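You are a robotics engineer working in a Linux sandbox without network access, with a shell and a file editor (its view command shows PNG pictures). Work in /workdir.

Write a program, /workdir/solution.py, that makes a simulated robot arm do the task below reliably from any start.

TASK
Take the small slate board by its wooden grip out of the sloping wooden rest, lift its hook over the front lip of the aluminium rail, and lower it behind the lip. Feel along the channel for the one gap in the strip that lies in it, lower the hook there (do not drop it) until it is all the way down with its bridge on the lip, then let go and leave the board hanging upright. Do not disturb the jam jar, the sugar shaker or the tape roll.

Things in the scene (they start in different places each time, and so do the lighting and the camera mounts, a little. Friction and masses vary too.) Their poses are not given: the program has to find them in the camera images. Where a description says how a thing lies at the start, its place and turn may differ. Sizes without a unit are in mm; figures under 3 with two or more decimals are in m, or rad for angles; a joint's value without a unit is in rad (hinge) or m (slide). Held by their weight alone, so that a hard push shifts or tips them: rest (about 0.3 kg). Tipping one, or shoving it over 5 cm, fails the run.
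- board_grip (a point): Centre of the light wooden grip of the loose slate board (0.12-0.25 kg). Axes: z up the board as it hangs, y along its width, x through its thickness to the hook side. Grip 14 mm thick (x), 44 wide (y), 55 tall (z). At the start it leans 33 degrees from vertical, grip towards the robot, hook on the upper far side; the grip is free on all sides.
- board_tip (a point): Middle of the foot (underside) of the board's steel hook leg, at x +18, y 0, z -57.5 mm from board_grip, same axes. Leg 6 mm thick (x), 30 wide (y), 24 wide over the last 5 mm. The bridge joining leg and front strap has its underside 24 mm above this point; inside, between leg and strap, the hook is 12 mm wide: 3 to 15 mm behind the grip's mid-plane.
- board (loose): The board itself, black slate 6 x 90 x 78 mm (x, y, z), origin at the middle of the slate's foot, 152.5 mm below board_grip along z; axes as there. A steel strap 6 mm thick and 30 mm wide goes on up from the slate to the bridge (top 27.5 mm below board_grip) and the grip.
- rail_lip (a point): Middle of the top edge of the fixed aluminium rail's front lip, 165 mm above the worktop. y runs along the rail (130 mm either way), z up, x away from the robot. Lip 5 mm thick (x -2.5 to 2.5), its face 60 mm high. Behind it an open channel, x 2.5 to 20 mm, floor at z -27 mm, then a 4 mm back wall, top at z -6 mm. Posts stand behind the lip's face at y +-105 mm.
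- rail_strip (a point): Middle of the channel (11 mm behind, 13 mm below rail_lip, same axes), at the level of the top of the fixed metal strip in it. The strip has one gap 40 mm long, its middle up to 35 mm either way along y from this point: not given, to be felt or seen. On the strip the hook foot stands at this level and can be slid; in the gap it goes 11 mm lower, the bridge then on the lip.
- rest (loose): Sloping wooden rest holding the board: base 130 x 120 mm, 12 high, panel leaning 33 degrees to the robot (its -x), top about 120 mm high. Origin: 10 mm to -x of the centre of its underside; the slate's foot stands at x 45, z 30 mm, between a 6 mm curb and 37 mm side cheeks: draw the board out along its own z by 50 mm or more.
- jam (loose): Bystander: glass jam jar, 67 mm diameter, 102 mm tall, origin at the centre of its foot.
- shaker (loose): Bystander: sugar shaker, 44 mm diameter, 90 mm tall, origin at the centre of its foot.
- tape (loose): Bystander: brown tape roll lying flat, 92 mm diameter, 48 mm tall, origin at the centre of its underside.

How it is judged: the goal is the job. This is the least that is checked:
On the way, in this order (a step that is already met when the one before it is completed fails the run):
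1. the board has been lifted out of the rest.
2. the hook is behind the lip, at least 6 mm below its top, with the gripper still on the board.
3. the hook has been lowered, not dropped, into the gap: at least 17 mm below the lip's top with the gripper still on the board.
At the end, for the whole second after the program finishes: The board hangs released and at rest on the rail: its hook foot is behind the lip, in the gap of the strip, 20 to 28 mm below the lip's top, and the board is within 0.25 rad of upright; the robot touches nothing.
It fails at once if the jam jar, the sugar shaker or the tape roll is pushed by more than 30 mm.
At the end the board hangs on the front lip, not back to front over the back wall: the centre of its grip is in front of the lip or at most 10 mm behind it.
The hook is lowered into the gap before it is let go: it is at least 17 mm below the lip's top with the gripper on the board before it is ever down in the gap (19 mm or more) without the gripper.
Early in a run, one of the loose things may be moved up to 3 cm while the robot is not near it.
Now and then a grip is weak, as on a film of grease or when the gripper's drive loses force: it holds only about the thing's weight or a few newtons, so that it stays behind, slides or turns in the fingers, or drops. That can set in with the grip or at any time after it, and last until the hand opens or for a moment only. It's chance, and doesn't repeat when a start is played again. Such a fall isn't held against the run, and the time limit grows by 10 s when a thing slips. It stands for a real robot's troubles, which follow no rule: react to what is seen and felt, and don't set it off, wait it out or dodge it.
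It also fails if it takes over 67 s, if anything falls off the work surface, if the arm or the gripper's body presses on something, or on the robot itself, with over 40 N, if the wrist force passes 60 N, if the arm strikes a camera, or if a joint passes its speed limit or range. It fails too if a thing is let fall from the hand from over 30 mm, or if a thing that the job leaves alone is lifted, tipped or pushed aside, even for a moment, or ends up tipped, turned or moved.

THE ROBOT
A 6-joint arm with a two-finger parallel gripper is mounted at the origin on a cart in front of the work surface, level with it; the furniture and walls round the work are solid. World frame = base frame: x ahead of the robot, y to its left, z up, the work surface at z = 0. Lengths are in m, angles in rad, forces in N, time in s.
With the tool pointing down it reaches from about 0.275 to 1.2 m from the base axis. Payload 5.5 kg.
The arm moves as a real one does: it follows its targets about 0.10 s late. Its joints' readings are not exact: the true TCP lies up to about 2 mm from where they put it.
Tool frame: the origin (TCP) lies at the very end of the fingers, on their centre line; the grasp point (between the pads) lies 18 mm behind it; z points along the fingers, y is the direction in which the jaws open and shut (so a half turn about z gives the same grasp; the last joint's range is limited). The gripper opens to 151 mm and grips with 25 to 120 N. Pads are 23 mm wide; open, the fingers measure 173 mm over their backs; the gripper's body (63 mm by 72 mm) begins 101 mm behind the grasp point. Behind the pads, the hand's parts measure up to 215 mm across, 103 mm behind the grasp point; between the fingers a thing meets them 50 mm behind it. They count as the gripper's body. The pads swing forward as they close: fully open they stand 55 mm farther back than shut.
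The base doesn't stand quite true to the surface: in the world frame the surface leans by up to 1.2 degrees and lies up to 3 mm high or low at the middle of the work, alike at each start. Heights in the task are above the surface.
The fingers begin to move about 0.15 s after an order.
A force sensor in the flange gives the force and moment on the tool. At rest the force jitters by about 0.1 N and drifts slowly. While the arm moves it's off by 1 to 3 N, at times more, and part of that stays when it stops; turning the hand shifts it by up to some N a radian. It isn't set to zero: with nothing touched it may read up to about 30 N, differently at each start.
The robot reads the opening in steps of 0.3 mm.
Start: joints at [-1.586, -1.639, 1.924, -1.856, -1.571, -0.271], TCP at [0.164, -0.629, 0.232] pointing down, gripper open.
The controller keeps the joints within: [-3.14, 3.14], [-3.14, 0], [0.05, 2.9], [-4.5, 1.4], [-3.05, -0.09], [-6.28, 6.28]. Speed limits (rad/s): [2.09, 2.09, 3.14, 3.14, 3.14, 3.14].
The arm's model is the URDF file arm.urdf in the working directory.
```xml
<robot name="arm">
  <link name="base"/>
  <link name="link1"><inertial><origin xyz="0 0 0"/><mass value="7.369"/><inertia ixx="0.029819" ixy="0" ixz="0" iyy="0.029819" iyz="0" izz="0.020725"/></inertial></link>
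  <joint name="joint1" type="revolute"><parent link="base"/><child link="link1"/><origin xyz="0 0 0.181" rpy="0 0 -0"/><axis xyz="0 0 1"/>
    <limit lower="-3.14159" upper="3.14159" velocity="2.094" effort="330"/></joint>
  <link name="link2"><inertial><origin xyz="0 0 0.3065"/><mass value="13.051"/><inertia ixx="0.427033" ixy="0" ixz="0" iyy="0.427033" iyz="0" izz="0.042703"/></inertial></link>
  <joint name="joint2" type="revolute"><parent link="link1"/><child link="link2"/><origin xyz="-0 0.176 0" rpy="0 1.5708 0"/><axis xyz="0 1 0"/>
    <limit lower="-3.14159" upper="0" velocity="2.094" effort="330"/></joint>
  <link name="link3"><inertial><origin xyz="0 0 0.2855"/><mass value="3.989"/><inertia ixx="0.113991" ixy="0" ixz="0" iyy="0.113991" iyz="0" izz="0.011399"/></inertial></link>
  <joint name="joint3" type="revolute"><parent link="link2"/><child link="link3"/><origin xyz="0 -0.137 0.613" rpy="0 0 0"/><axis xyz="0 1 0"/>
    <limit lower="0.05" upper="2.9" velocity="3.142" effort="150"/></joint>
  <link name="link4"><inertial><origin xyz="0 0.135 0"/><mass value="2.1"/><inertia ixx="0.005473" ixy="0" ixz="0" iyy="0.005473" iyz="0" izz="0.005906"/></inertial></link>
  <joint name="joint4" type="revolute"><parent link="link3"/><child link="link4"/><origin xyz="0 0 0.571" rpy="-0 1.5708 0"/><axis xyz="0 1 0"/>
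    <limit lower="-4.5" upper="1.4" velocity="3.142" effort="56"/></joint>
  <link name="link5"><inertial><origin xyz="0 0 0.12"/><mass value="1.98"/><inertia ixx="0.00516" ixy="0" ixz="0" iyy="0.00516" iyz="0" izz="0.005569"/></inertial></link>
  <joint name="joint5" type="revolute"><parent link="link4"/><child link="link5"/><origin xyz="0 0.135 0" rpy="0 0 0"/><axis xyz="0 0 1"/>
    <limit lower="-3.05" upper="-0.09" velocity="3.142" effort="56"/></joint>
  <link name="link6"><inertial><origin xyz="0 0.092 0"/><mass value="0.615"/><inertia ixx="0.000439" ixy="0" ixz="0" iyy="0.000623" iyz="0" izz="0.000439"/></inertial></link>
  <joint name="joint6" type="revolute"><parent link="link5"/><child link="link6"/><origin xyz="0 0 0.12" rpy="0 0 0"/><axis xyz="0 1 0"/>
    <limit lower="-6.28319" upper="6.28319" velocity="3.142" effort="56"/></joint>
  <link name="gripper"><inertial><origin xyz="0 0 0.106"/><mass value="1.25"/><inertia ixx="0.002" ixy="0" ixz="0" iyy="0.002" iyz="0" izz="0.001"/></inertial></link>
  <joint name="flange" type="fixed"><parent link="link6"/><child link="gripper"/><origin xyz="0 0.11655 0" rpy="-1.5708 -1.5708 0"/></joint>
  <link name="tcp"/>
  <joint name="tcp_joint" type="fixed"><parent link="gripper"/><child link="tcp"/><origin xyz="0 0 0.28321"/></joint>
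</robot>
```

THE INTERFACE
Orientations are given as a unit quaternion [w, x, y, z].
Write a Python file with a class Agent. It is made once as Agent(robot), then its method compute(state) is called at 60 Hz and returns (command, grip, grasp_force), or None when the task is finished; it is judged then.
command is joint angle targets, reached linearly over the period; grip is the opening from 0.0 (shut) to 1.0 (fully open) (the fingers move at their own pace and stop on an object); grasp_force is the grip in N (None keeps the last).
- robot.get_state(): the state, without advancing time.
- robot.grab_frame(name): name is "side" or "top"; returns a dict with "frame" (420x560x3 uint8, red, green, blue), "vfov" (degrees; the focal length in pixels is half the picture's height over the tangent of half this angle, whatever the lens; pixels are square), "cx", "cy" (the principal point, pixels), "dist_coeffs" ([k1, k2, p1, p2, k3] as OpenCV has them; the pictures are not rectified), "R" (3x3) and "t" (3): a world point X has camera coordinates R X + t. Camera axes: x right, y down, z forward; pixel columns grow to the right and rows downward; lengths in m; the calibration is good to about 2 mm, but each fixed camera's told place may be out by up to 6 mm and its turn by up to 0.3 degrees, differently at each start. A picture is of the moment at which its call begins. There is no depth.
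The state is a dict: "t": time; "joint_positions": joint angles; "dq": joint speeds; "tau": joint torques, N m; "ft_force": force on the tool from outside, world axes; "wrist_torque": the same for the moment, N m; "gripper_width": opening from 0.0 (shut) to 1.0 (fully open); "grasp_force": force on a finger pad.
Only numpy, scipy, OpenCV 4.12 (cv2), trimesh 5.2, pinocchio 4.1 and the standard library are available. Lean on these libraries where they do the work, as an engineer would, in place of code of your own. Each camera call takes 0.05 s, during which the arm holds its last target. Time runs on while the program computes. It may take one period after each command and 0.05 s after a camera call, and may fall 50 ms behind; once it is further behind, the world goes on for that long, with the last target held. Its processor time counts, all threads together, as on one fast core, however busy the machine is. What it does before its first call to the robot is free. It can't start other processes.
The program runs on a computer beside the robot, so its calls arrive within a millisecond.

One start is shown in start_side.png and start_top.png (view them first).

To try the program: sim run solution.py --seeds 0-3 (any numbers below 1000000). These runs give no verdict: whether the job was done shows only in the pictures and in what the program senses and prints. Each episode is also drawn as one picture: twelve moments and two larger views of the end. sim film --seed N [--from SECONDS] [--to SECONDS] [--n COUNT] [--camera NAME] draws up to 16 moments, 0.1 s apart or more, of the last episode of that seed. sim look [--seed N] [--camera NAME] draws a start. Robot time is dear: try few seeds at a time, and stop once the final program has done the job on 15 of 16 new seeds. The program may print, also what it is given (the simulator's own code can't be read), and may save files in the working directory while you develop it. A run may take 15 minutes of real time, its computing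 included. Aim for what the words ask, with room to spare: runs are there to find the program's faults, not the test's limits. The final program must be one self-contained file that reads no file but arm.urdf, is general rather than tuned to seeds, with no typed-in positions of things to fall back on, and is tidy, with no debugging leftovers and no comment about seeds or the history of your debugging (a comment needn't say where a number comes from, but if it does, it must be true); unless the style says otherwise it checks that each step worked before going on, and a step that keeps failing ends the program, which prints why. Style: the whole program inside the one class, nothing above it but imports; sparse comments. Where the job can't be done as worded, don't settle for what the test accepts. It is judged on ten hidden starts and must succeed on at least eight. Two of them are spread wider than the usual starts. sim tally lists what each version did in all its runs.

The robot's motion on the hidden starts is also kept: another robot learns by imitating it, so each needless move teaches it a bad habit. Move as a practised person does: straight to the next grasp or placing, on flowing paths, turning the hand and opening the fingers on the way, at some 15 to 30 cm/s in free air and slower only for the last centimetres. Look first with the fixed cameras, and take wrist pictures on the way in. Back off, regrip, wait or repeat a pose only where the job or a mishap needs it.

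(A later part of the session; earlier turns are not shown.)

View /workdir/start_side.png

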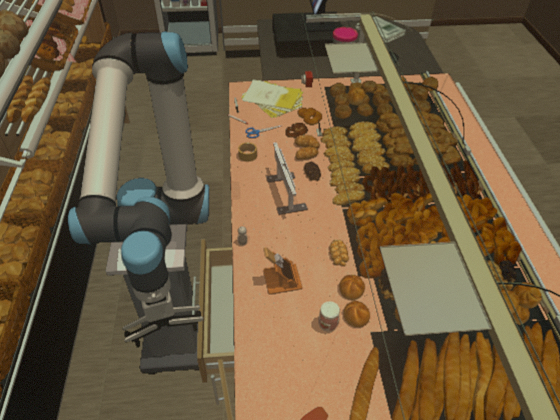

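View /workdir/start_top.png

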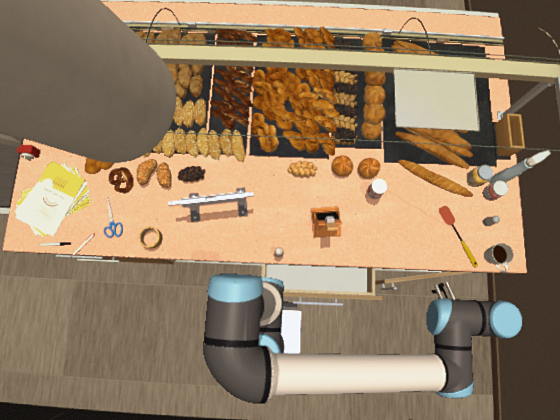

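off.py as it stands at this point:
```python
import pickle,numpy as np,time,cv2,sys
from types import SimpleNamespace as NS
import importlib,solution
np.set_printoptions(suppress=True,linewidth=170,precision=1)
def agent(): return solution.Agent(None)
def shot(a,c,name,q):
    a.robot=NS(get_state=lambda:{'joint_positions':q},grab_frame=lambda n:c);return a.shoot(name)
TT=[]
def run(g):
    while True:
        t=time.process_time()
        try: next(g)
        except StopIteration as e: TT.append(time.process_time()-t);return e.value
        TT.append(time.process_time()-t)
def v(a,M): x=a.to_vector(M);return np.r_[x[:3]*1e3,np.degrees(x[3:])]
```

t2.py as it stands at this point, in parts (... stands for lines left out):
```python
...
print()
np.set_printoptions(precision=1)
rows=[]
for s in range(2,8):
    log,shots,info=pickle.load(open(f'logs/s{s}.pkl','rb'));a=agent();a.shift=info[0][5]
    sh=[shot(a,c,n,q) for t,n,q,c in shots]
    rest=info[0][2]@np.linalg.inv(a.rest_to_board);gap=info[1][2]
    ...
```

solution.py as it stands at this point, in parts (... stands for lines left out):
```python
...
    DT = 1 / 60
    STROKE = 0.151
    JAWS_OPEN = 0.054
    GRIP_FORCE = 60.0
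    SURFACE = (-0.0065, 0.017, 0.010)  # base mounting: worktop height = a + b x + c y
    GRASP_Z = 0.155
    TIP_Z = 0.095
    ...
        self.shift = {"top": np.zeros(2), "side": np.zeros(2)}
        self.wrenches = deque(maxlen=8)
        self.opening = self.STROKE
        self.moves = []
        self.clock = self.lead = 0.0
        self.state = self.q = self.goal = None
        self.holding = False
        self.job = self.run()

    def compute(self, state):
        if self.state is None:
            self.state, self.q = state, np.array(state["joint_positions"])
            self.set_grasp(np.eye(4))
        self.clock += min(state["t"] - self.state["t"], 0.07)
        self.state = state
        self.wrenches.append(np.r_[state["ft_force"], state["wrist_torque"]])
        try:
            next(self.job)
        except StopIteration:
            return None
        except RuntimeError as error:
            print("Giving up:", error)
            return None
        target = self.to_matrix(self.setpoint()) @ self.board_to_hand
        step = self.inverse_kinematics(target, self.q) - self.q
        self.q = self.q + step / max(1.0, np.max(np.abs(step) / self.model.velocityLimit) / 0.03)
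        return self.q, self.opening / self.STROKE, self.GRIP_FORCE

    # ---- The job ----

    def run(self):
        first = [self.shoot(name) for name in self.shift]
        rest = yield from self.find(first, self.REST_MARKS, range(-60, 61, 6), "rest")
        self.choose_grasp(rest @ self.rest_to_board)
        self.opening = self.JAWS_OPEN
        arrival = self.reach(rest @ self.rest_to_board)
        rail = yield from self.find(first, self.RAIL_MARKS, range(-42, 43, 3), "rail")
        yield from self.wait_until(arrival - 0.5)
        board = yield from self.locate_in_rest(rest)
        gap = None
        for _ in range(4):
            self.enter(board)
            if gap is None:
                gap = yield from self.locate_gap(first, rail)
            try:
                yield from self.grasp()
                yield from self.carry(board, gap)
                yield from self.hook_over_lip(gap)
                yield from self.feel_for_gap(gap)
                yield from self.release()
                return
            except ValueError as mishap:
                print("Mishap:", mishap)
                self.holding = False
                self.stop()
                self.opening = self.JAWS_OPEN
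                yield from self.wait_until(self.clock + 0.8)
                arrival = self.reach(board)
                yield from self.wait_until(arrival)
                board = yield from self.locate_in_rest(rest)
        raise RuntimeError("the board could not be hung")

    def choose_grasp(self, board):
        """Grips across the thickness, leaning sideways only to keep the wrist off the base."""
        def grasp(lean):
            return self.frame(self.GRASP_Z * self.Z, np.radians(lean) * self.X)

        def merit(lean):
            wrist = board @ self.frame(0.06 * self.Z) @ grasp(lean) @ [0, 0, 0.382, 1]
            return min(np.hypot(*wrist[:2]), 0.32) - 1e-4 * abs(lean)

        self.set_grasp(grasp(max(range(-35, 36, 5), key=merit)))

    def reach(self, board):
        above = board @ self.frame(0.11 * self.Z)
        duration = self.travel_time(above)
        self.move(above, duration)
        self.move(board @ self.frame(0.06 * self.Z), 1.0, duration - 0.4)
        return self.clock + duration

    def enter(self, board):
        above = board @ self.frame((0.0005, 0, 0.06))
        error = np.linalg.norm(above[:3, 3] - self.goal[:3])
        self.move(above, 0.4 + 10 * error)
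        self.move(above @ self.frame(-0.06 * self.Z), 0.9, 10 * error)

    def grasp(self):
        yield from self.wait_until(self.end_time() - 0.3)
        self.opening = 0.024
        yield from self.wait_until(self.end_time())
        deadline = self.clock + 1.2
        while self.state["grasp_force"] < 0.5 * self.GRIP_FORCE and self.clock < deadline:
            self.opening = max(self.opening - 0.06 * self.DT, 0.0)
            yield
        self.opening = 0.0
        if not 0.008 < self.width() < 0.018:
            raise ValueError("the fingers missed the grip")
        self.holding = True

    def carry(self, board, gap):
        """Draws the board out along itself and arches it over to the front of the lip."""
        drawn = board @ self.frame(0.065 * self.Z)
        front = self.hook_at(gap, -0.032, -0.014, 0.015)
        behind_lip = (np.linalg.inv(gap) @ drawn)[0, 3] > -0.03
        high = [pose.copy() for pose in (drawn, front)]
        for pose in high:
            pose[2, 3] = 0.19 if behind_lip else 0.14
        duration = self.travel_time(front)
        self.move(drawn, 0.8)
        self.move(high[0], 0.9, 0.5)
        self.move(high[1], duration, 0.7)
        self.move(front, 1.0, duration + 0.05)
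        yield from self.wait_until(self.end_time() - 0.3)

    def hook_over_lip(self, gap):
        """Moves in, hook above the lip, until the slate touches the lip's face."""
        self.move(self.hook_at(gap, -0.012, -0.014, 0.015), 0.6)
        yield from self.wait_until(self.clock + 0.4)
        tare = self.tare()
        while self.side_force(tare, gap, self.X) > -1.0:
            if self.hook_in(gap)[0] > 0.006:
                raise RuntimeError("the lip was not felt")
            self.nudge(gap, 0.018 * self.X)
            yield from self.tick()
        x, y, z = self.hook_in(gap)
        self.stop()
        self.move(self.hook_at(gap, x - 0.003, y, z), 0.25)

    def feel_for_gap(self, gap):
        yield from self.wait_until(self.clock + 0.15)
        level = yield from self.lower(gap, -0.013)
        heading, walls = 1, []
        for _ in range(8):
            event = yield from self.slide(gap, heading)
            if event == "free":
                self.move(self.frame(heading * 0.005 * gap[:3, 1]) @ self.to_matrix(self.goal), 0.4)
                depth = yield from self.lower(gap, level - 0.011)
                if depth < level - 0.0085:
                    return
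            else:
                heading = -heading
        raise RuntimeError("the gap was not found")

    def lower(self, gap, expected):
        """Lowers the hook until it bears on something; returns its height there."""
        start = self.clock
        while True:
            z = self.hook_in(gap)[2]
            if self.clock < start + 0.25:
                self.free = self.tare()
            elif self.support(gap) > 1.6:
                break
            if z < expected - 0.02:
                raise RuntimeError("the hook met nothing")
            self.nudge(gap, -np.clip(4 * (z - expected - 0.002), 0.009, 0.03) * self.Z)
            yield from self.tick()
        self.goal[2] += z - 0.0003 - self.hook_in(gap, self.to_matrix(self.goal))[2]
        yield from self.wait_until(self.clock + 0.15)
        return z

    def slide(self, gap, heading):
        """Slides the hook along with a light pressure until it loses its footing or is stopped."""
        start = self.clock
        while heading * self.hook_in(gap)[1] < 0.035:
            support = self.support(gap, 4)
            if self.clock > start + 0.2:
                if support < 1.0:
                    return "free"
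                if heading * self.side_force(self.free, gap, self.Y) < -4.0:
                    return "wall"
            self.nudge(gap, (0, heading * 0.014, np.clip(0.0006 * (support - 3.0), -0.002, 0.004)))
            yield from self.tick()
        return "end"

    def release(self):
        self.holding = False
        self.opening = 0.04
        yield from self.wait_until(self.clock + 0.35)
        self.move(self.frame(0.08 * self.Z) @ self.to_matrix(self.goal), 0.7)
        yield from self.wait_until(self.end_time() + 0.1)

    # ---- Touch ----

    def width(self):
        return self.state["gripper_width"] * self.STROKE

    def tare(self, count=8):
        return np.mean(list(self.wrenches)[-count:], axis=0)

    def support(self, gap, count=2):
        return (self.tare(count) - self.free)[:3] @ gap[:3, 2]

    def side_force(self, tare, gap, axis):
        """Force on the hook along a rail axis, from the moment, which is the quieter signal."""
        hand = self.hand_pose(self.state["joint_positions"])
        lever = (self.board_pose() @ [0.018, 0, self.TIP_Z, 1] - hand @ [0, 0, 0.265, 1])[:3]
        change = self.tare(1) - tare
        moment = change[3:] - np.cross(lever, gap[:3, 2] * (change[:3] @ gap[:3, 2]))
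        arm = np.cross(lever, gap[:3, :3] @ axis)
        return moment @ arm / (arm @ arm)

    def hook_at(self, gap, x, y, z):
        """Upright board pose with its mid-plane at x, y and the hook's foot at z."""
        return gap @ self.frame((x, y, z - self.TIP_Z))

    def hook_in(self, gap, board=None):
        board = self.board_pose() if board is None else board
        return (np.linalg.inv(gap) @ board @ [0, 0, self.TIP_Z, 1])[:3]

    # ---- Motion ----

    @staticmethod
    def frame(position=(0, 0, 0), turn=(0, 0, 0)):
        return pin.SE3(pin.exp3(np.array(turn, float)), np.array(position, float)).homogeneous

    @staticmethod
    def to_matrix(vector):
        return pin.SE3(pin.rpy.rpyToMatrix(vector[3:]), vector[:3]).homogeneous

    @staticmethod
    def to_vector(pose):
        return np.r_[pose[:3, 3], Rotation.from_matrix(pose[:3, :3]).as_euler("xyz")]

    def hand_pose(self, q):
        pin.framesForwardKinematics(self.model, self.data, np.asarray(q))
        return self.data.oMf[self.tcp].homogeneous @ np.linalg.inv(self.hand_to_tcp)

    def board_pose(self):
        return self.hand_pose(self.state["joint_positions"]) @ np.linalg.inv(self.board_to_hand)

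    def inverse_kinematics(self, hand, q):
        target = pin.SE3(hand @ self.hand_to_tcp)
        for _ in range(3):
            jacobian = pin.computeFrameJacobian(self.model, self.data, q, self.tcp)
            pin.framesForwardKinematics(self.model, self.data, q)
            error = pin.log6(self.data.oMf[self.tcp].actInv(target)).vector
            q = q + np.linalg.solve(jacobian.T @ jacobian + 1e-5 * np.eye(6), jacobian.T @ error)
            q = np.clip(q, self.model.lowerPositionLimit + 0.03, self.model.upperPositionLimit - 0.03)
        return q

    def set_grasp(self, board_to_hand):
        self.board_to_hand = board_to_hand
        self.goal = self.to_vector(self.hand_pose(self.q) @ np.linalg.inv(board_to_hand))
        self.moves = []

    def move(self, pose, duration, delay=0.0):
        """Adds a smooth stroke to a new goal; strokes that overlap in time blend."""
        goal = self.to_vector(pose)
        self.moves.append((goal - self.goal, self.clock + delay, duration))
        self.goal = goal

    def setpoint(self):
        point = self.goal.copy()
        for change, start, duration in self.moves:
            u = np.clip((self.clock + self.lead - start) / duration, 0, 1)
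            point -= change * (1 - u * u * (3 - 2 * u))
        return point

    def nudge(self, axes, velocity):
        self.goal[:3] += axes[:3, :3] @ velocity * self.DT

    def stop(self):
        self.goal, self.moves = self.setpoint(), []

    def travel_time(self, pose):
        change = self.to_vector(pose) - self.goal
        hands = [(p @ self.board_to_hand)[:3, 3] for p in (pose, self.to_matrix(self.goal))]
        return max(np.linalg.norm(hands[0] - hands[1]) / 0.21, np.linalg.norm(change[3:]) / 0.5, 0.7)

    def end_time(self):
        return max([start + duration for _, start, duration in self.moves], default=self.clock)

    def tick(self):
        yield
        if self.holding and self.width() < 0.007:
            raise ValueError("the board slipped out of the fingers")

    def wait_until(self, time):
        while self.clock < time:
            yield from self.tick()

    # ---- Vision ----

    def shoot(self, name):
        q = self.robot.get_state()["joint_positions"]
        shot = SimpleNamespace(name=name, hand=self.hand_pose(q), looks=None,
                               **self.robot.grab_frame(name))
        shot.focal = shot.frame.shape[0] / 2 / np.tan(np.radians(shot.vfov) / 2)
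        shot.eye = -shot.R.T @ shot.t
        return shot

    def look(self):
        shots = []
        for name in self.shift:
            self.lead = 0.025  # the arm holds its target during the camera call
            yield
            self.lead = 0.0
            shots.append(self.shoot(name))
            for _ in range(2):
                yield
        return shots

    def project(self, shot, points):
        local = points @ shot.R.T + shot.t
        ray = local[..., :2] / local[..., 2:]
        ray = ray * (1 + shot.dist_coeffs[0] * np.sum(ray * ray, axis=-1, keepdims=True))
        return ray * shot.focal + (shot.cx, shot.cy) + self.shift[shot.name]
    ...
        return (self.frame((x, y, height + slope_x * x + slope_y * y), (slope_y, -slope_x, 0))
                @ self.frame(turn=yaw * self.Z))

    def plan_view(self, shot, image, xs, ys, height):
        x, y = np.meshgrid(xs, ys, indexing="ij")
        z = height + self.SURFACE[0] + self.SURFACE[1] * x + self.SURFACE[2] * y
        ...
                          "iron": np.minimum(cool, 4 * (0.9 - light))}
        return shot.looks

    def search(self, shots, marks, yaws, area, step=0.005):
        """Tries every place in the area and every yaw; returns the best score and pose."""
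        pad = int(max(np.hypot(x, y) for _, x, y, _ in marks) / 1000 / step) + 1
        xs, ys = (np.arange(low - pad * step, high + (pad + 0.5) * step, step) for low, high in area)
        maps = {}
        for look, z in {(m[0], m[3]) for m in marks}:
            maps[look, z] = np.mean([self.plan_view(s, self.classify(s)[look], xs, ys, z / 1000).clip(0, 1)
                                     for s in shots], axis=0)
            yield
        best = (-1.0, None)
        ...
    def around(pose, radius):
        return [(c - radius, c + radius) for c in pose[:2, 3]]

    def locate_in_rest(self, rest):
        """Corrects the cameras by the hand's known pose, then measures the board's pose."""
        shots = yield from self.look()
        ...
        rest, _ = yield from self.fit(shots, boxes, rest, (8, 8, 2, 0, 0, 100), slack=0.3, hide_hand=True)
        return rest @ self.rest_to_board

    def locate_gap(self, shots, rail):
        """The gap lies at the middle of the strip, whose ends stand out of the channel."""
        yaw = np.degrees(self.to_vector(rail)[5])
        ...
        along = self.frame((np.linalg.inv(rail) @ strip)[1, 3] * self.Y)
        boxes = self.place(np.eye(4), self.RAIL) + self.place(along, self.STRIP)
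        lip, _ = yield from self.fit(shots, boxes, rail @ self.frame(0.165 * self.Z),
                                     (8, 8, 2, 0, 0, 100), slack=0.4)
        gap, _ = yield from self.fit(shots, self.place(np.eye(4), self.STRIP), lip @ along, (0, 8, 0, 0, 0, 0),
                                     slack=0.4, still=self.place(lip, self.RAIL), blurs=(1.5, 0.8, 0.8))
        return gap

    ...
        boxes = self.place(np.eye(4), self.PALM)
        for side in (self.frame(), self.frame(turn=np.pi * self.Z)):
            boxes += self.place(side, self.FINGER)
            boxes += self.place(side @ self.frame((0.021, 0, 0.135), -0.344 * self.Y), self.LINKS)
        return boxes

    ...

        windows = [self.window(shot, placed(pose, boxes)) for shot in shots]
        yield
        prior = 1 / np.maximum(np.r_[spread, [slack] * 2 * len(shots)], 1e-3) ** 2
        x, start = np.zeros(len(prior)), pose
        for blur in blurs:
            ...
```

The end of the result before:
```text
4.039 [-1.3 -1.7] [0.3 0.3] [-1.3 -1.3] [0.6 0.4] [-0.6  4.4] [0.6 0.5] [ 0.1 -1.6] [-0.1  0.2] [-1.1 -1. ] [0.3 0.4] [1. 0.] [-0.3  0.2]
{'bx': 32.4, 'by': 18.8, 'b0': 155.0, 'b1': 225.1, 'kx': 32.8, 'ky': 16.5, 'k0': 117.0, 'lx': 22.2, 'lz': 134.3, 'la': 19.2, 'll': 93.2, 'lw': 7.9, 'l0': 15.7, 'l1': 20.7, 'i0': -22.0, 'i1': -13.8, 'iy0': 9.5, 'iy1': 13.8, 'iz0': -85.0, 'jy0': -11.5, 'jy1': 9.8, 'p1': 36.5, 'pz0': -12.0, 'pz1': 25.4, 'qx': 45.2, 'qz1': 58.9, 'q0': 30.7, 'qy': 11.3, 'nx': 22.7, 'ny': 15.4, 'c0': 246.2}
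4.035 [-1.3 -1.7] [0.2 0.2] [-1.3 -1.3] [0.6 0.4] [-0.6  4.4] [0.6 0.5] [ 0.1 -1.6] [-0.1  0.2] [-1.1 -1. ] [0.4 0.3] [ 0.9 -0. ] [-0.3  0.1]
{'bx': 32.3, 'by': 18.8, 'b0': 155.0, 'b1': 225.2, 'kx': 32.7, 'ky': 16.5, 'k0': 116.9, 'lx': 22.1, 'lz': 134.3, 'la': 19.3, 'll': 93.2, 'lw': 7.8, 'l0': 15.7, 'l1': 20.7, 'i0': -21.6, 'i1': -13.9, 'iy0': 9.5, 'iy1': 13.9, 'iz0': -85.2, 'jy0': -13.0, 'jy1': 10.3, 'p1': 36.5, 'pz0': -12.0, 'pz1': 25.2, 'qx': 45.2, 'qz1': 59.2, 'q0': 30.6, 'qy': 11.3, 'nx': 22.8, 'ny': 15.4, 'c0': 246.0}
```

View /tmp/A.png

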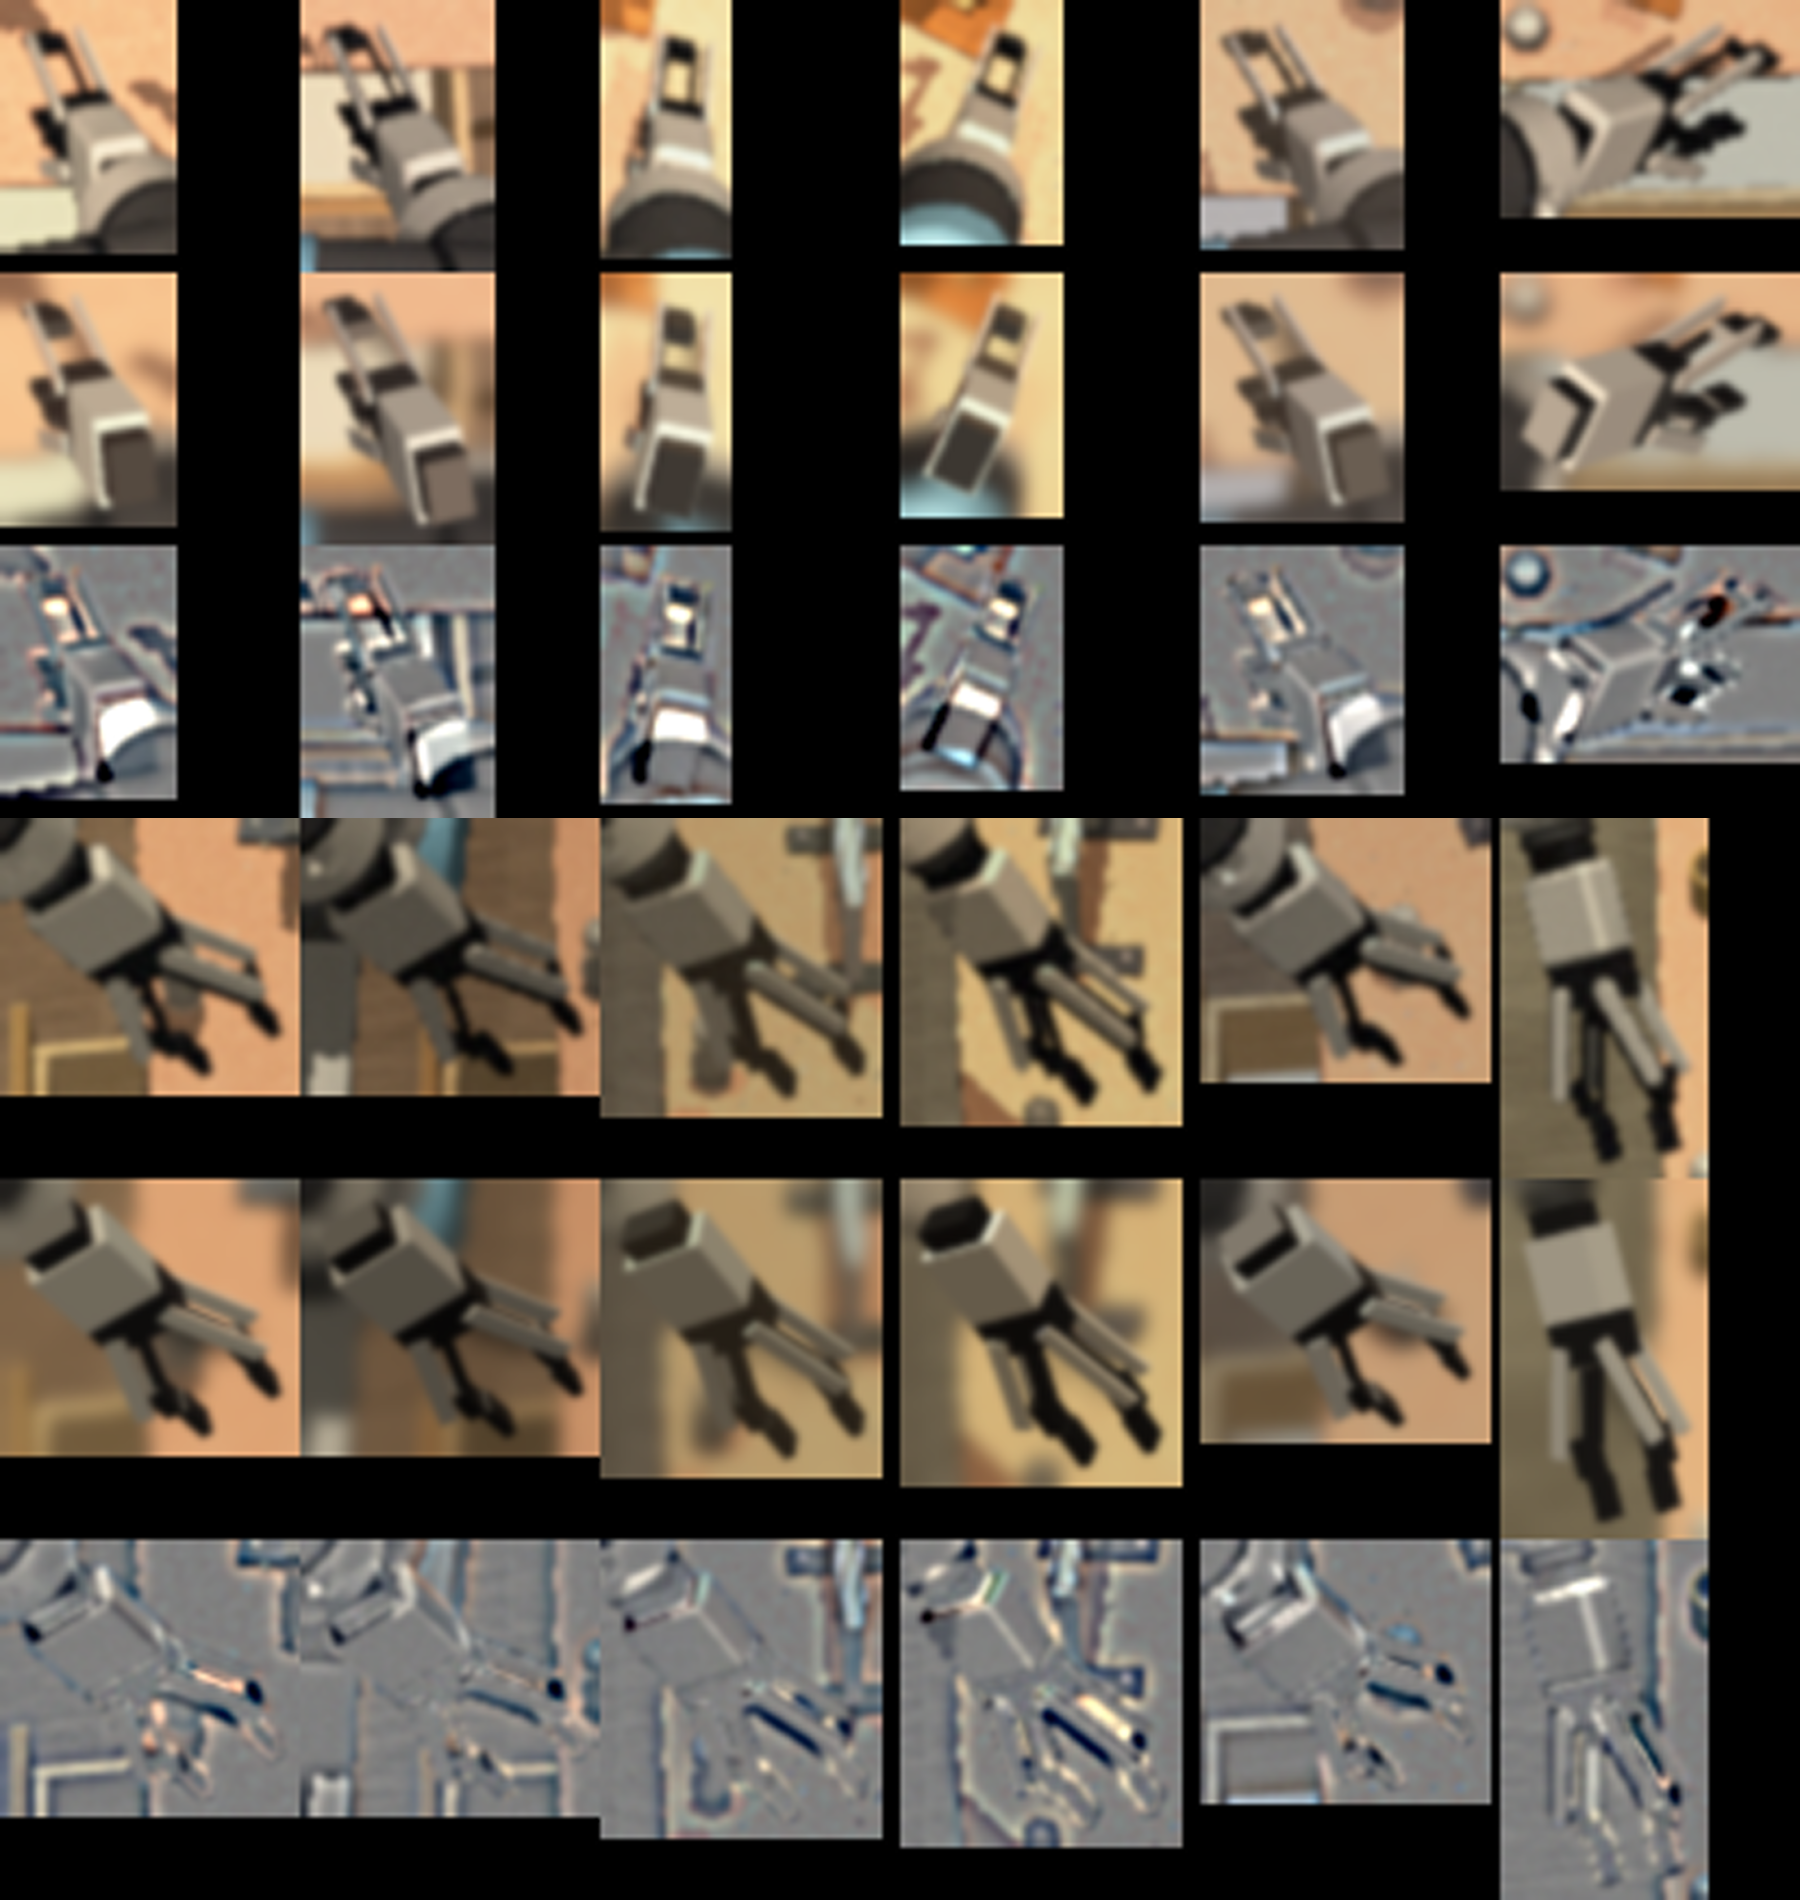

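```bash
cd /workdir; cp solution.py v1.py; python - <<'E'
s=open('solution.py').read()
def sub(a,b,new):
    global s
    i=s.index(a);j=s.index(b,i);s=s[:i]+new+s[j:]
def rep(a,b):
    global s
    assert s.count(a)==1,a;s=s.replace(a,b)
rep("GRIP_FORCE = 60.0","GRIP_FORCE = 50.0")
rep("SURFACE = (-0.0065, 0.017, 0.010)","SURFACE = (-0.008, 0.016, 0.009)")
sub("    PALM =","    # Points",'''    PALM = [(8, -32.5, 32.5, -19, 19, 155, 225), (9, -33, 33, -16.5, 16.5, 117, 155),
            (-1, -45, 45, -45, 45, 225, 300)]
    FINGER = [(9, 27, 36.5, -11.5, 11.5, -12, 25), (9, 30.5, 45, -11.5, 11.5, 25, 59)]
    LINKS = [(10, -8, 8, 16, 21, -93, 0), (10, -8, 8, -21, -16, -93, 0),
             (9, -22, -14, 9.5, 13.5, -85, -15), (9, -22, -14, -13.5, -9.5, -85, -15)]

''')
rep("(0.021, 0, 0.135), -0.344","(0.022, 0, 0.1343), -0.336")
sub("        self.moves = []\n        self.clock","    def choose_grasp",'''        self.moves = []
        self.swing = (np.zeros(6), 0.0, 1.0)
        self.clock = self.lead = self.sent = 0.0
        self.state = self.q = self.command = self.goal = self.unloaded = None
        self.holding = self.weak = False
        self.job = self.run()

    def compute(self, state):
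        if self.state is None:
            self.state = state
            self.q = self.command = np.array(state["joint_positions"])
            self.set_grasp(np.eye(4))
        self.clock += min(state["t"] - self.state["t"], 0.07)
        self.state = state
        self.wrenches.append(np.r_[state["ft_force"], state["wrist_torque"]])
        try:
            next(self.job)
        except StopIteration:
            return None
        except RuntimeError as error:
            print("Giving up:", error)
            return None
        self.q = self.inverse_kinematics(self.to_matrix(self.setpoint()), self.q)
        step = self.q - self.remainder(*self.swing) - self.command
        # The clock is slowed when a joint would come near its speed limit.
        elapsed = max(self.clock + self.lead - self.sent, self.DT)
        excess = max(1.0, np.max(np.abs(step) / self.model.velocityLimit) / (0.65 * elapsed))
        self.clock -= elapsed * (1 - 1 / excess)
        self.sent = self.clock + self.lead
        self.command = self.command + step / excess
        return self.command, self.opening / self.STROKE, 120.0 if self.weak else self.GRIP_FORCE

    # ---- The job ----

    def run(self):
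        first = [self.shoot(name) for name in self.shift]
        rest = yield from self.find(first, self.REST_MARKS, range(-60, 61, 6), "rest")
        arrival = self.reach(rest @ self.rest_to_board)
        rail = yield from self.find(first, self.RAIL_MARKS, range(-42, 43, 3), "rail")
        yield from self.wait_until(arrival - 0.45)
        shots = yield from self.look()
        yield from self.correct_cameras(shots)
        board = yield from self.locate_in_rest(shots, rest)
        self.enter(board)
        gap = yield from self.locate_gap(first, rail)
        for _ in range(4):
            try:
                yield from self.pick(board)
                yield from self.carry(board, gap)
                yield from self.hook_over_lip(gap)
                yield from self.hang(gap)
                return
            except ValueError as mishap:
                print("Mishap:", mishap)
            self.stop()
            self.let_go(self.JAWS_OPEN)
            yield from self.wait_until(self.clock + 0.6)
            shots = yield from self.look()
            board = yield from self.locate_in_rest(shots, rest)
            self.enter(board)
        raise RuntimeError("the board kept slipping")

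''')
sub("    def choose_grasp","    # ---- Touch",'''    def choose_grasp(self, board):
        """Grips across the thickness, leaning sideways only to keep the wrist off the base."""
        def grasp(lean):
            return self.frame(self.GRASP_Z * self.Z, np.radians(lean) * self.X)

        def merit(lean):
            wrist = board @ self.frame(0.06 * self.Z) @ grasp(lean) @ [0, 0, 0.382, 1]
            return min(np.hypot(*wrist[:2]), 0.32) - 1e-4 * abs(lean)

        self.set_grasp(grasp(max(range(-35, 36, 5), key=merit)))

    def reach(self, board):
        """Swings round the base to just above the grip; returns when the swing will end."""
        self.choose_grasp(board)
        self.opening = self.JAWS_OPEN
        duration = self.swing_to(board @ self.frame(0.11 * self.Z))
        self.move(board @ self.frame(0.06 * self.Z), 1.0, duration - 0.4)
        return self.clock + duration

    def enter(self, board):
        """Straddles the grip, a touch to the hook side so that closing does not press the rest."""
        above = board @ self.frame((0.0015, 0, 0.06))
        aside = np.linalg.norm((np.linalg.inv(above) @ self.to_matrix(self.goal))[:2, 3])
        delay = min(10 * aside, 0.2 + aside / 0.15)
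        self.move(above, 0.4 + delay)
        self.move(above @ self.frame(-0.06 * self.Z), 0.9, delay)

    def close(self):
        deadline = self.clock + 1.5
        while self.state["grasp_force"] < 0.5 * self.GRIP_FORCE and self.clock < deadline:
            self.opening = max(self.opening - 0.06 * self.DT, 0.0)
            yield
        self.opening = 0.0
        if not 0.008 < self.width() < 0.018:
            raise ValueError("the fingers missed the grip")
        self.holding = True

    def let_go(self, opening):
        self.opening, self.holding, self.weak = opening, False, False

    def pick(self, board):
        """Grips the board and draws it along itself; a grip that weakens is taken afresh."""
        tare = self.tare()
        while self.clock < self.end_time():
            if self.clock > self.end_time() - 0.3:
                self.opening = 0.024
            if (self.tare(3) - tare)[:3] @ board[:3, 2] > 8:
                self.stop()
                self.move(self.frame(0.04 * board[:3, 2]) @ self.to_matrix(self.goal), 0.5)
                yield from self.wait_until(self.end_time())
                raise ValueError("the fingers struck something")
            yield
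        seated = self.to_matrix(self.goal)
        for _ in range(3):
            yield from self.close()
            self.move(seated @ self.frame(0.065 * self.Z), 0.8)
            while self.clock < self.end_time() - 0.3 and not self.weak:
                yield from self.tick()
            if not self.weak:
                return
            print("Mishap: weak grip in the rest")
            self.stop()
            yield from self.wait_until(self.clock + 0.2)
            tare = self.tare()
            self.move(seated @ self.frame(-0.0015 * self.X), 1.2)
            while self.clock < self.end_time() and (self.tare(2) - tare)[:3] @ board[:3, 2] < 6:
                yield from self.tick()
            self.stop()
            self.let_go(0.026)
            self.move(seated, 0.4, 0.3)
            yield from self.wait_until(self.end_time())
        raise RuntimeError("the grip stays weak")

    def carry(self, board, gap):
        """Arches the board over the things on the worktop to the front of the lip."""
        drawn = self.to_matrix(self.goal)
        front = self.hook_at(gap, -0.032, -0.014, 0.015)
        behind_lip = (np.linalg.inv(gap) @ board)[0, 3] > 0
        high = [pose.copy() for pose in (drawn, front)]
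        for pose in high:
            pose[2, 3] = 0.19 if behind_lip else 0.14
        duration = self.travel_time(front)
        self.move(high[0], 0.9)
        self.move(high[1], duration, 0.2)
        self.move(front, 1.0, duration - 0.45)
        yield from self.wait_until(self.end_time() - 0.25)

    def hook_over_lip(self, gap):
        """Moves in, hook above the lip, until the slate touches the lip's face."""
        for _ in range(4):
            _, y, z = self.hook_in(gap, self.to_matrix(self.goal))
            self.move(self.hook_at(gap, -0.02, y, z), 0.6)
            tare = self.tare(3)
            x = self.hook_in(gap)[0]
            while self.side_force(tare, gap, self.X) > (-1.0 if x > -0.012 else -2.0):
                x = self.hook_in(gap)[0]
                if x > 0.008:
                    raise RuntimeError("the lip was not felt")
                tare += 0.03 * (self.tare(1) - tare)
                self.nudge(gap, 0.02 * self.X)
                yield from self.tick()
            self.stop()
            if x > -0.015:
                self.move(self.hook_at(gap, x - 0.003, y, z), 0.25)
                return
            print("Mishap: the board has slid down and its hook meets the lip")
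            self.move(self.hook_at(gap, -0.034, y, z), 0.4)
            self.move(self.hook_at(gap, -0.034, y, z + 0.015), 0.5, 0.15)
            yield from self.wait_until(self.end_time() + 0.15)
        raise RuntimeError("the hook does not clear the lip")

    def hang(self, gap):
        yield from self.wait_until(self.clock + 0.15)
        for _ in range(4):
            try:
                yield from self.feel_for_gap(gap)
                yield from self.release(gap)
                return
            except ValueError as mishap:
                print("Mishap:", mishap)
            yield from self.regrip(gap)
        raise RuntimeError("the hook could not be seated in the gap")

    def regrip(self, gap):
        """Takes a fresh grip on the board while the rail carries it."""
        self.stop()
        x, y, _ = self.hook_in(gap, self.to_matrix(self.goal))
        self.let_go(0.034)
        self.move(self.hook_at(gap, x, np.clip(y, -0.016, 0.008), -0.016), 0.6, 0.35)
        yield from self.wait_until(self.end_time() + 0.1)
        self.unloaded = self.tare()
        yield from self.close()
        self.move(self.frame(0.002 * self.Z) @ self.to_matrix(self.goal), 0.25)
        yield from self.wait_until(self.end_time() + 0.2)

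    def feel_for_gap(self, gap):
        """Sets the hook on the strip beside the gap and slides it until it sinks in."""
        level = yield from self.lower(gap, self.hook_in(gap, self.to_matrix(self.goal))[2] - 0.028)
        limits, wall = [0.010, -0.035, 0.035, -0.035], None
        heading = 1
        for _ in range(10):
            event = yield from self.slide(gap, heading, limits[0])
            y = self.hook_in(gap)[1]
            if event == "free":
                self.move(self.frame(heading * 0.005 * gap[:3, 1]) @ self.to_matrix(self.goal), 0.4)
                if (yield from self.lower(gap, level - 0.011)) < level - 0.0085:
                    return
                continue
            if event == "wall" and wall is not None and abs(y - wall) < 0.018:
                self.move(self.frame((wall - y) / 2 * gap[:3, 1]) @ self.to_matrix(self.goal), 0.4)
                yield from self.wait_until(self.end_time())
                return
            wall = y if event == "wall" else None
            if event == "end":
                yield from self.lower(gap, level, tare=False)
            heading, limits = -heading, limits[1:]
            if not limits:
                break
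        raise RuntimeError("the gap was not found")

    def lower(self, gap, expected, tare=True):
        """Lowers the hook until it bears firmly; returns its height there."""
        start, top, loads = self.clock, self.hook_in(gap)[2], []
        while True:
            z = self.hook_in(gap)[2]
            support = 0.0 if tare and self.clock < start + 0.1 else self.support(gap)
            if tare and self.clock < start + 0.1:
                self.unloaded = self.tare(4)
            if support > 4.5:
                break
            if z < -0.05:
                raise RuntimeError("the hook met nothing")
            loads.append((z, support))
            self.nudge(gap, -np.clip(4 * (z - expected - 0.002), 0.008, 0.028) * self.Z)
            yield from self.tick()
        self.goal[2] += z - 0.0002 - self.hook_in(gap, self.to_matrix(self.goal))[2]
        yield from self.wait_until(self.clock + 0.15)
        # Sinking under load means that the fingers slid along the grip.
        before = [load for height, load in loads if 0.001 < height - z < 0.005]
        if self.weak or (top - z > 0.003 and np.median(before) > 1.3):
            raise ValueError("the grip gives way on the rail")
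        return z

    def slide(self, gap, heading, limit):
        """Slides the hook along with a light pressure until it loses its footing or is stopped."""
        start = self.clock
        while heading * (self.hook_in(gap)[1] - limit) < 0:
            support = self.support(gap, 4)
            if self.clock > start + 0.2:
                if support < 1.0:
                    return "free"
                if heading * self.side_force(self.unloaded, gap, self.Y) < -4.0:
                    return "wall"
            if self.weak:
                break
            self.nudge(gap, (0, heading * 0.014, np.clip(0.0006 * (support - 3.0), -0.002, 0.004)))
            yield from self.tick()
        return "end"

    def release(self, gap):
        hanging = self.board_pose()
        self.let_go(0.04)
        yield from self.wait_until(self.clock + 0.3)
        self.move(self.frame(0.08 * self.Z) @ self.to_matrix(self.goal), 0.7)
        yield from self.wait_until(self.end_time() + 0.1)

''')
rep("(self.tare(count) - self.free)","(self.tare(count) - self.unloaded)")
sub("    def inverse_kinematics","    def set_grasp",'''    def inverse_kinematics(self, board, q, steps=3):
        target = pin.SE3(board @ self.board_to_hand @ self.hand_to_tcp)
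        for _ in range(steps):
            jacobian = pin.computeFrameJacobian(self.model, self.data, q, self.tcp)
            pin.framesForwardKinematics(self.model, self.data, q)
            error = pin.log6(self.data.oMf[self.tcp].actInv(target)).vector
            step = np.linalg.solve(jacobian.T @ jacobian + 1e-5 * np.eye(6), jacobian.T @ error)
            q = np.clip(q + step / max(1.0, 5 * np.abs(step).max()),
                        self.model.lowerPositionLimit + 0.03, self.model.upperPositionLimit - 0.03)
        return q

''')
sub("    def setpoint","    def nudge",'''    def swing_to(self, pose):
        """A stroke that is straight in joint space; returns its duration."""
        start = self.hand_pose(self.q)
        wrists = [hand @ [0, 0, 0.382, 1] for hand in (start, pose @ self.board_to_hand)]
        turn = np.diff([np.arctan2(y, x) for x, y, _, _ in wrists])[0]
        q = self.inverse_kinematics(pose, self.q + turn * np.array([1, 0, 0, 0, 0, 1]), 40)
        if not np.allclose(self.hand_pose(q), pose @ self.board_to_hand, atol=2e-3):
            raise RuntimeError("the board is out of reach")
        duration = max(self.travel_time(pose), np.max(np.abs(q - self.q) / self.model.velocityLimit) / 0.3)
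        self.swing = (q - self.q, self.clock, duration)
        self.q, self.goal, self.moves = q, self.to_vector(pose), []
        return duration

    def remainder(self, change, start, duration):
        u = np.clip((self.clock + self.lead - start) / duration, 0, 1)
        return change * (1 - u * u * (3 - 2 * u))

    def setpoint(self):
        return self.goal - sum(self.remainder(*move) for move in self.moves)

''')
sub("    def tick","    def wait_until",'''    def tick(self):
        yield
        if self.holding and self.width() < 0.007:
            raise ValueError("the board slipped out of the fingers")
        if self.holding and self.state["grasp_force"] < 0.4 * self.GRIP_FORCE:
            self.weak = True

''')
rep("hand=self.hand_pose(q), looks=None,\n                               **","hand=self.hand_pose(q), **")
sub("    def plan_view","    def search",'''    def plan_view(self, shot, xs, ys, height):
        x, y = np.meshgrid(xs, ys, indexing="ij")
        z = height + self.SURFACE[0] + self.SURFACE[1] * x + self.SURFACE[2] * y
        pixels = self.project(shot, np.stack([x, y, z], axis=-1)).astype(np.float32)
        return cv2.remap(shot.frame, pixels, None, cv2.INTER_LINEAR).astype(np.float32) + 8

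    def likeness(self, shot, look, xs, ys, height):
        """How well a level plane suits a look, judged against the worktop's colour."""
        table = self.plan_view(shot, np.arange(0.4, 0.7, 0.02), np.arange(-0.5, 0.5, 0.02), 0)
        table = np.sort(table.reshape(-1, 3), axis=0)[table.size // 6]
        red, green, blue = cv2.split(self.plan_view(shot, xs, ys, height) / table)
        light, cool = (red + green + blue) / 3, 5 * np.log(blue / red)
        shiny = np.minimum(cool, 5 * (light - 0.7))
        looks = {"table": 1 - np.abs(cool) - np.abs(light - 1), "dark": 5 * (0.6 - light),
                 "grey": cool, "wood": -0.6 * cool, "shiny": shiny, "dull": 1 - shiny,
                 "iron": np.minimum(cool, 4 * (0.9 - light))}
        return cv2.GaussianBlur(looks[look].clip(0, 1), (0, 0), 0.7)

''')
rep('''np.mean([self.plan_view(s, self.classify(s)[look], xs, ys, z / 1000).clip(0, 1)
                                     for s in shots], axis=0)''','''sum(self.likeness(s, look, xs, ys, z / 1000) for s in shots) / len(shots)''')
sub("    def locate_in_rest","    def locate_gap",'''    def correct_cameras(self, shots):
        """Shifts each picture so that the hand appears where the joints put it."""
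        for shot in shots:
            _, shifts = yield from self.fit([shot], self.hand_boxes(), shot.hand, [0] * 6, [2.0],
                                            blurs=(2.5, 2.5, 1.5, 1.5, 0.8, 0.8))
            self.shift[shot.name] += shifts[0]

    def locate_in_rest(self, shots, rest):
        yaw = np.degrees(self.to_vector(rest)[5])
        rest = yield from self.find(shots, self.REST_MARKS, yaw + np.arange(-18, 19, 3),
                                    "board in its rest", self.around(rest, 0.06))
        boxes = self.place(np.eye(4), self.REST) + self.place(self.rest_to_board, self.BOARD + self.CRADLE)
        rest, shifts = yield from self.fit(shots, boxes, rest, (8, 8, 1, 0, 0, 100), (0.5, 0.25), hide_hand=True)
        for shot, shift in zip(shots, shifts):
            self.shift[shot.name] += shift
        return rest @ self.rest_to_board

''')
rep("(8, 8, 2, 0, 0, 100), slack=0.4)","(8, 8, 1, 0, 0, 100), (0.4, 0.4))")
rep("slack=0.4, still","(0.4, 0.4), still")
rep("np.r_[spread, [slack] * 2 * len(shots)]","np.r_[spread, np.repeat(slack, 2)]")
open('solution.py','w').write(s)
E
cat > t3.py <<'E'
# replay vision against the touch measurements
from off import *
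import glob
rows=[]
for s in eval(sys.argv[1]):
    log,shots,info=pickle.load(open(f'logs/s{s}.pkl','rb'));a=agent();TT.clear()
    sh=[shot(a,c,n,q) for t,n,q,c in shots];A=((.33,.8),(-.6,.6))
    s1,rest=run(a.search(sh[:2],a.REST_MARKS,range(-60,61,6),A));s2,rail=run(a.search(sh[:2],a.RAIL_MARKS,range(-42,43,3),A))
    run(a.correct_cameras(sh[2:4]));h=np.r_[a.shift['top'],a.shift['side']]
    s3,_=run(a.search(sh[2:4],a.REST_MARKS,range(-60,61,3),a.around(rest,.06)));s4,_=run(a.search(sh[-2:],a.REST_MARKS,range(-60,61,3),a.around(rest,.06)))
    B=run(a.locate_in_rest(sh[2:4],rest));G=run(a.locate_gap(sh[:2],rail))
    I={}
    for t,n,r,bp,b2h,_ in info: I.setdefault(n,[]).append(bp)
    g=(I.get('close') or I['grasp'])[0];rel=np.linalg.inv(g)@B   # true board in nominal board
    k=[i for i,l in enumerate(log) if l['grasp_force']>.2][0];c=(log[k]['gripper_width']*151-14)/2*(-1 if log[k+1]['wrist_torque'][1]>log[k-3]['wrist_torque'][1] else 1)
    off=a.frame((0,*(rel@[0,0,.155,1]-[0,0,.155,0])[1:3]));hk=lambda P:a.hook_in(G,P@off)*1e3
    e=[c-(rel@[0,0,.155,1])[0]*1e3,hk(I['hook_over_lip'][0])[0]+5.2,hk(I['lower'][0])[2]+13.3,hk(I['slide'][0])[1]+6.7];rows.append(e)
    f,_=run(a.fit(sh[-1:],a.place(np.eye(4),a.BOARD),I['lower'][-1]@a.frame((0,0,.005)),(3,1,10,0,40,0),[.1],still=a.place(G,a.STRIP)+a.place(G@a.frame((0,(np.linalg.inv(G)@rail)[1,3],0)),a.RAIL)))
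    print(s,'%.2f %.2f %.2f %.2f'%(s1,s2,s3,s4),h,a.shift['top']-h[:2],np.array(e),'final',a.hook_in(G,f)*1e3,'maxT %.0f'%(max(TT)*1e3))
print(np.mean(rows,0),np.std(rows,0))
E
OMP_NUM_THREADS=1 python t3.py "range(2,8)"
cat > ksim.py <<'E'
# kinematic dry run over a wide spread of poses
from off import *
rng=np.random.default_rng(0);q0=np.array([-1.586,-1.639,1.924,-1.856,-1.571,-0.271]);res=[]
for n in range(150):
    a=agent();P=rng.uniform([.41,-.41,-45,.42,.05,-25],[.68,-.08,30,.62,.35,25])
    B=a.on_surface(*P[:2],np.radians(P[2]))@a.rest_to_board;G=a.on_surface(*P[3:5],np.radians(P[5]))@a.frame((0,0,.165))
    ph=['reach']
    def job():
        t=a.reach(B);yield from a.wait_until(t+.3);ph[0]='enter';a.enter(B);yield from a.wait_until(a.end_time());ph[0]='carry'
        a.move(B@a.frame((0,0,.065)),.8);yield from a.wait_until(a.clock+.5);yield from a.carry(B,G);a.move(a.hook_at(G,-.008,0,-.02),1);yield from a.wait_until(a.end_time());ph[0]='done'
    a.job=job();q=q0;t=0;sp={'reach':0,'enter':0,'carry':0,'done':0};minz=1;near=1;glass=0;elb=1;rad=1;vmax=0;err=0;railc=1;p0=None;footz=1
    while True:
        o=a.compute(dict(t=t,joint_positions=q,ft_force=np.zeros(3),wrist_torque=np.zeros(3)));t+=1/60
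        if o is None:break
        sp[ph[0]]=max(sp[ph[0]],np.max(abs(o[0]-q)*60/a.model.velocityLimit));q=o[0];H=a.hand_pose(q)
        if p0 is not None:vmax=max(vmax,np.linalg.norm(H[:3,3]-p0)*60)
        p0=H[:3,3];elb=min(elb,a.data.oMi[3].translation[0]);rad=min(rad,np.hypot(*a.data.oMi[6].translation[:2]))
        for z in np.arange(0,.45,.03):
            p=H@[0,0,z,1]
            if .44<p[2]<.56:glass=max(glass,p[0]+(.036 if z<.22 else .048))
        if ph[0]=='reach':
            for sx in(-.03,.03):
                p=H@[sx,0,-.012,1];minz=min(minz,p[2]);l=np.linalg.inv(B)@p;near=min(near,np.linalg.norm(np.maximum(abs(l[:3]-[0,0,.09])-[.01,.03,.09],0)))
        if ph[0]=='carry':
            Bd=H@np.linalg.inv(a.board_to_hand)
            for y in(-.045,0,.045):
                l=np.linalg.inv(G)@Bd@[0,y,0,1]
                if a.clock<a.end_time()-1.2 and abs(l[1])<.21 and l[2]<.005: railc=min(railc,max(-l[0],l[0]-.03))
    res.append([*P,np.degrees(a.to_vector(a.board_to_hand)[3]),sp['reach'],sp['carry'],vmax,minz,near,glass,elb,rad,railc,t,ph[0]=='done'])
R=np.array(res);np.set_printoptions(precision=3)
for i,(nm,f) in enumerate(zip('sp_reach sp_carry vmax minz near glass elbow rad railclear t done'.split(),[1,1,1,-1,-1,1,-1,-1,-1,1,-1])):
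    c=R[:,7+i];j=np.argmax(f*c);print(nm,np.percentile(c,[50,50+40*f]),c[j].round(3),R[j,:7])
E
OMP_NUM_THREADS=1 python ksim.py
```

```text
2 0.93 0.86 0.93 0.40 [-0.3 -0.8  0.8 -2.3] [-0.1 -0.1] [ 1.7 -0.3 -0.4  3.4] final [ -8.5   2.9 -20.4] maxT 1371
3 0.95 0.91 0.96 0.42 [ 1.4 -0.   1.2  1.1] [-0.2 -0. ] [ 3.7  0.  -0.3  0.5] final [ -6.2  -0.2 -20.4] maxT 190
4 0.93 0.91 0.92 0.38 [-1.  -0.1 -1.6  0. ] [0.2 1.8] [ 3.3 -1.   0.9  0.3] final [-10.2  -2.  -14.4] maxT 32
5 0.93 0.88 0.91 0.46 [ 0.  -0.2 -1.3 -1.3] [-0.1  1. ] [ 1.  -0.7  0.3  1.1] final [-10.1  -0.2 -23.7] maxT 257
6 0.94 0.83 0.93 0.42 [ 0.4 -0.4  1.7 -1.7] [-0.1  0. ] [ 2.4  1.   0.3 -0.6] final [ -4.3  -1.7 -20.6] maxT 174
7 0.93 0.86 0.94 0.44 [-0.4 -0.3 -1.7 -0.8] [-0.2  0. ] [ 0.4 -0.1 -0.9  1.6] final [ -5.7   1.2 -21.2] maxT 12
[ 2.1 -0.2 -0.   1.1] [1.2 0.6 0.6 1.3]
sp_reach [0.198 0.34 ] 0.441 [  0.441  -0.189 -44.505   0.457   0.176  -6.082 -20.   ]
sp_carry [0.46 0.65] 0.65 [  0.433  -0.135  14.032   0.468   0.313 -22.072  10.   ]
vmax [0.324 0.338] 0.362 [  0.464  -0.099 -17.617   0.441   0.239  21.358 -35.   ]
minz [0.191 0.189] 0.187 [  0.436  -0.408 -20.781   0.618   0.129  16.535   0.   ]
near [0.04  0.039] 0.039 [ 0.649 -0.119 -3.782  0.561  0.185 15.072  0.   ]
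glass [0.552 0.631] 0.74 [  0.413  -0.251 -31.297   0.614   0.319  23.033  35.   ]
elbow [-0.293 -0.356] -0.396 [  0.421  -0.168   1.078   0.426   0.266 -24.2    20.   ]
rad [0.343 0.295] 0.236 [  0.421  -0.168   1.078   0.426   0.266 -24.2    20.   ]
railclear [1.    0.026] -0.015 [ 0.649 -0.119 -3.782  0.561  0.185 15.072  0.   ]
t [7.633 8.285] 9.183 [  0.66   -0.091 -43.897   0.593   0.344  22.861   0.   ]
done [1. 1.] 1.0 [  0.582  -0.321 -41.927   0.423   0.294  20.638   0.   ]
```

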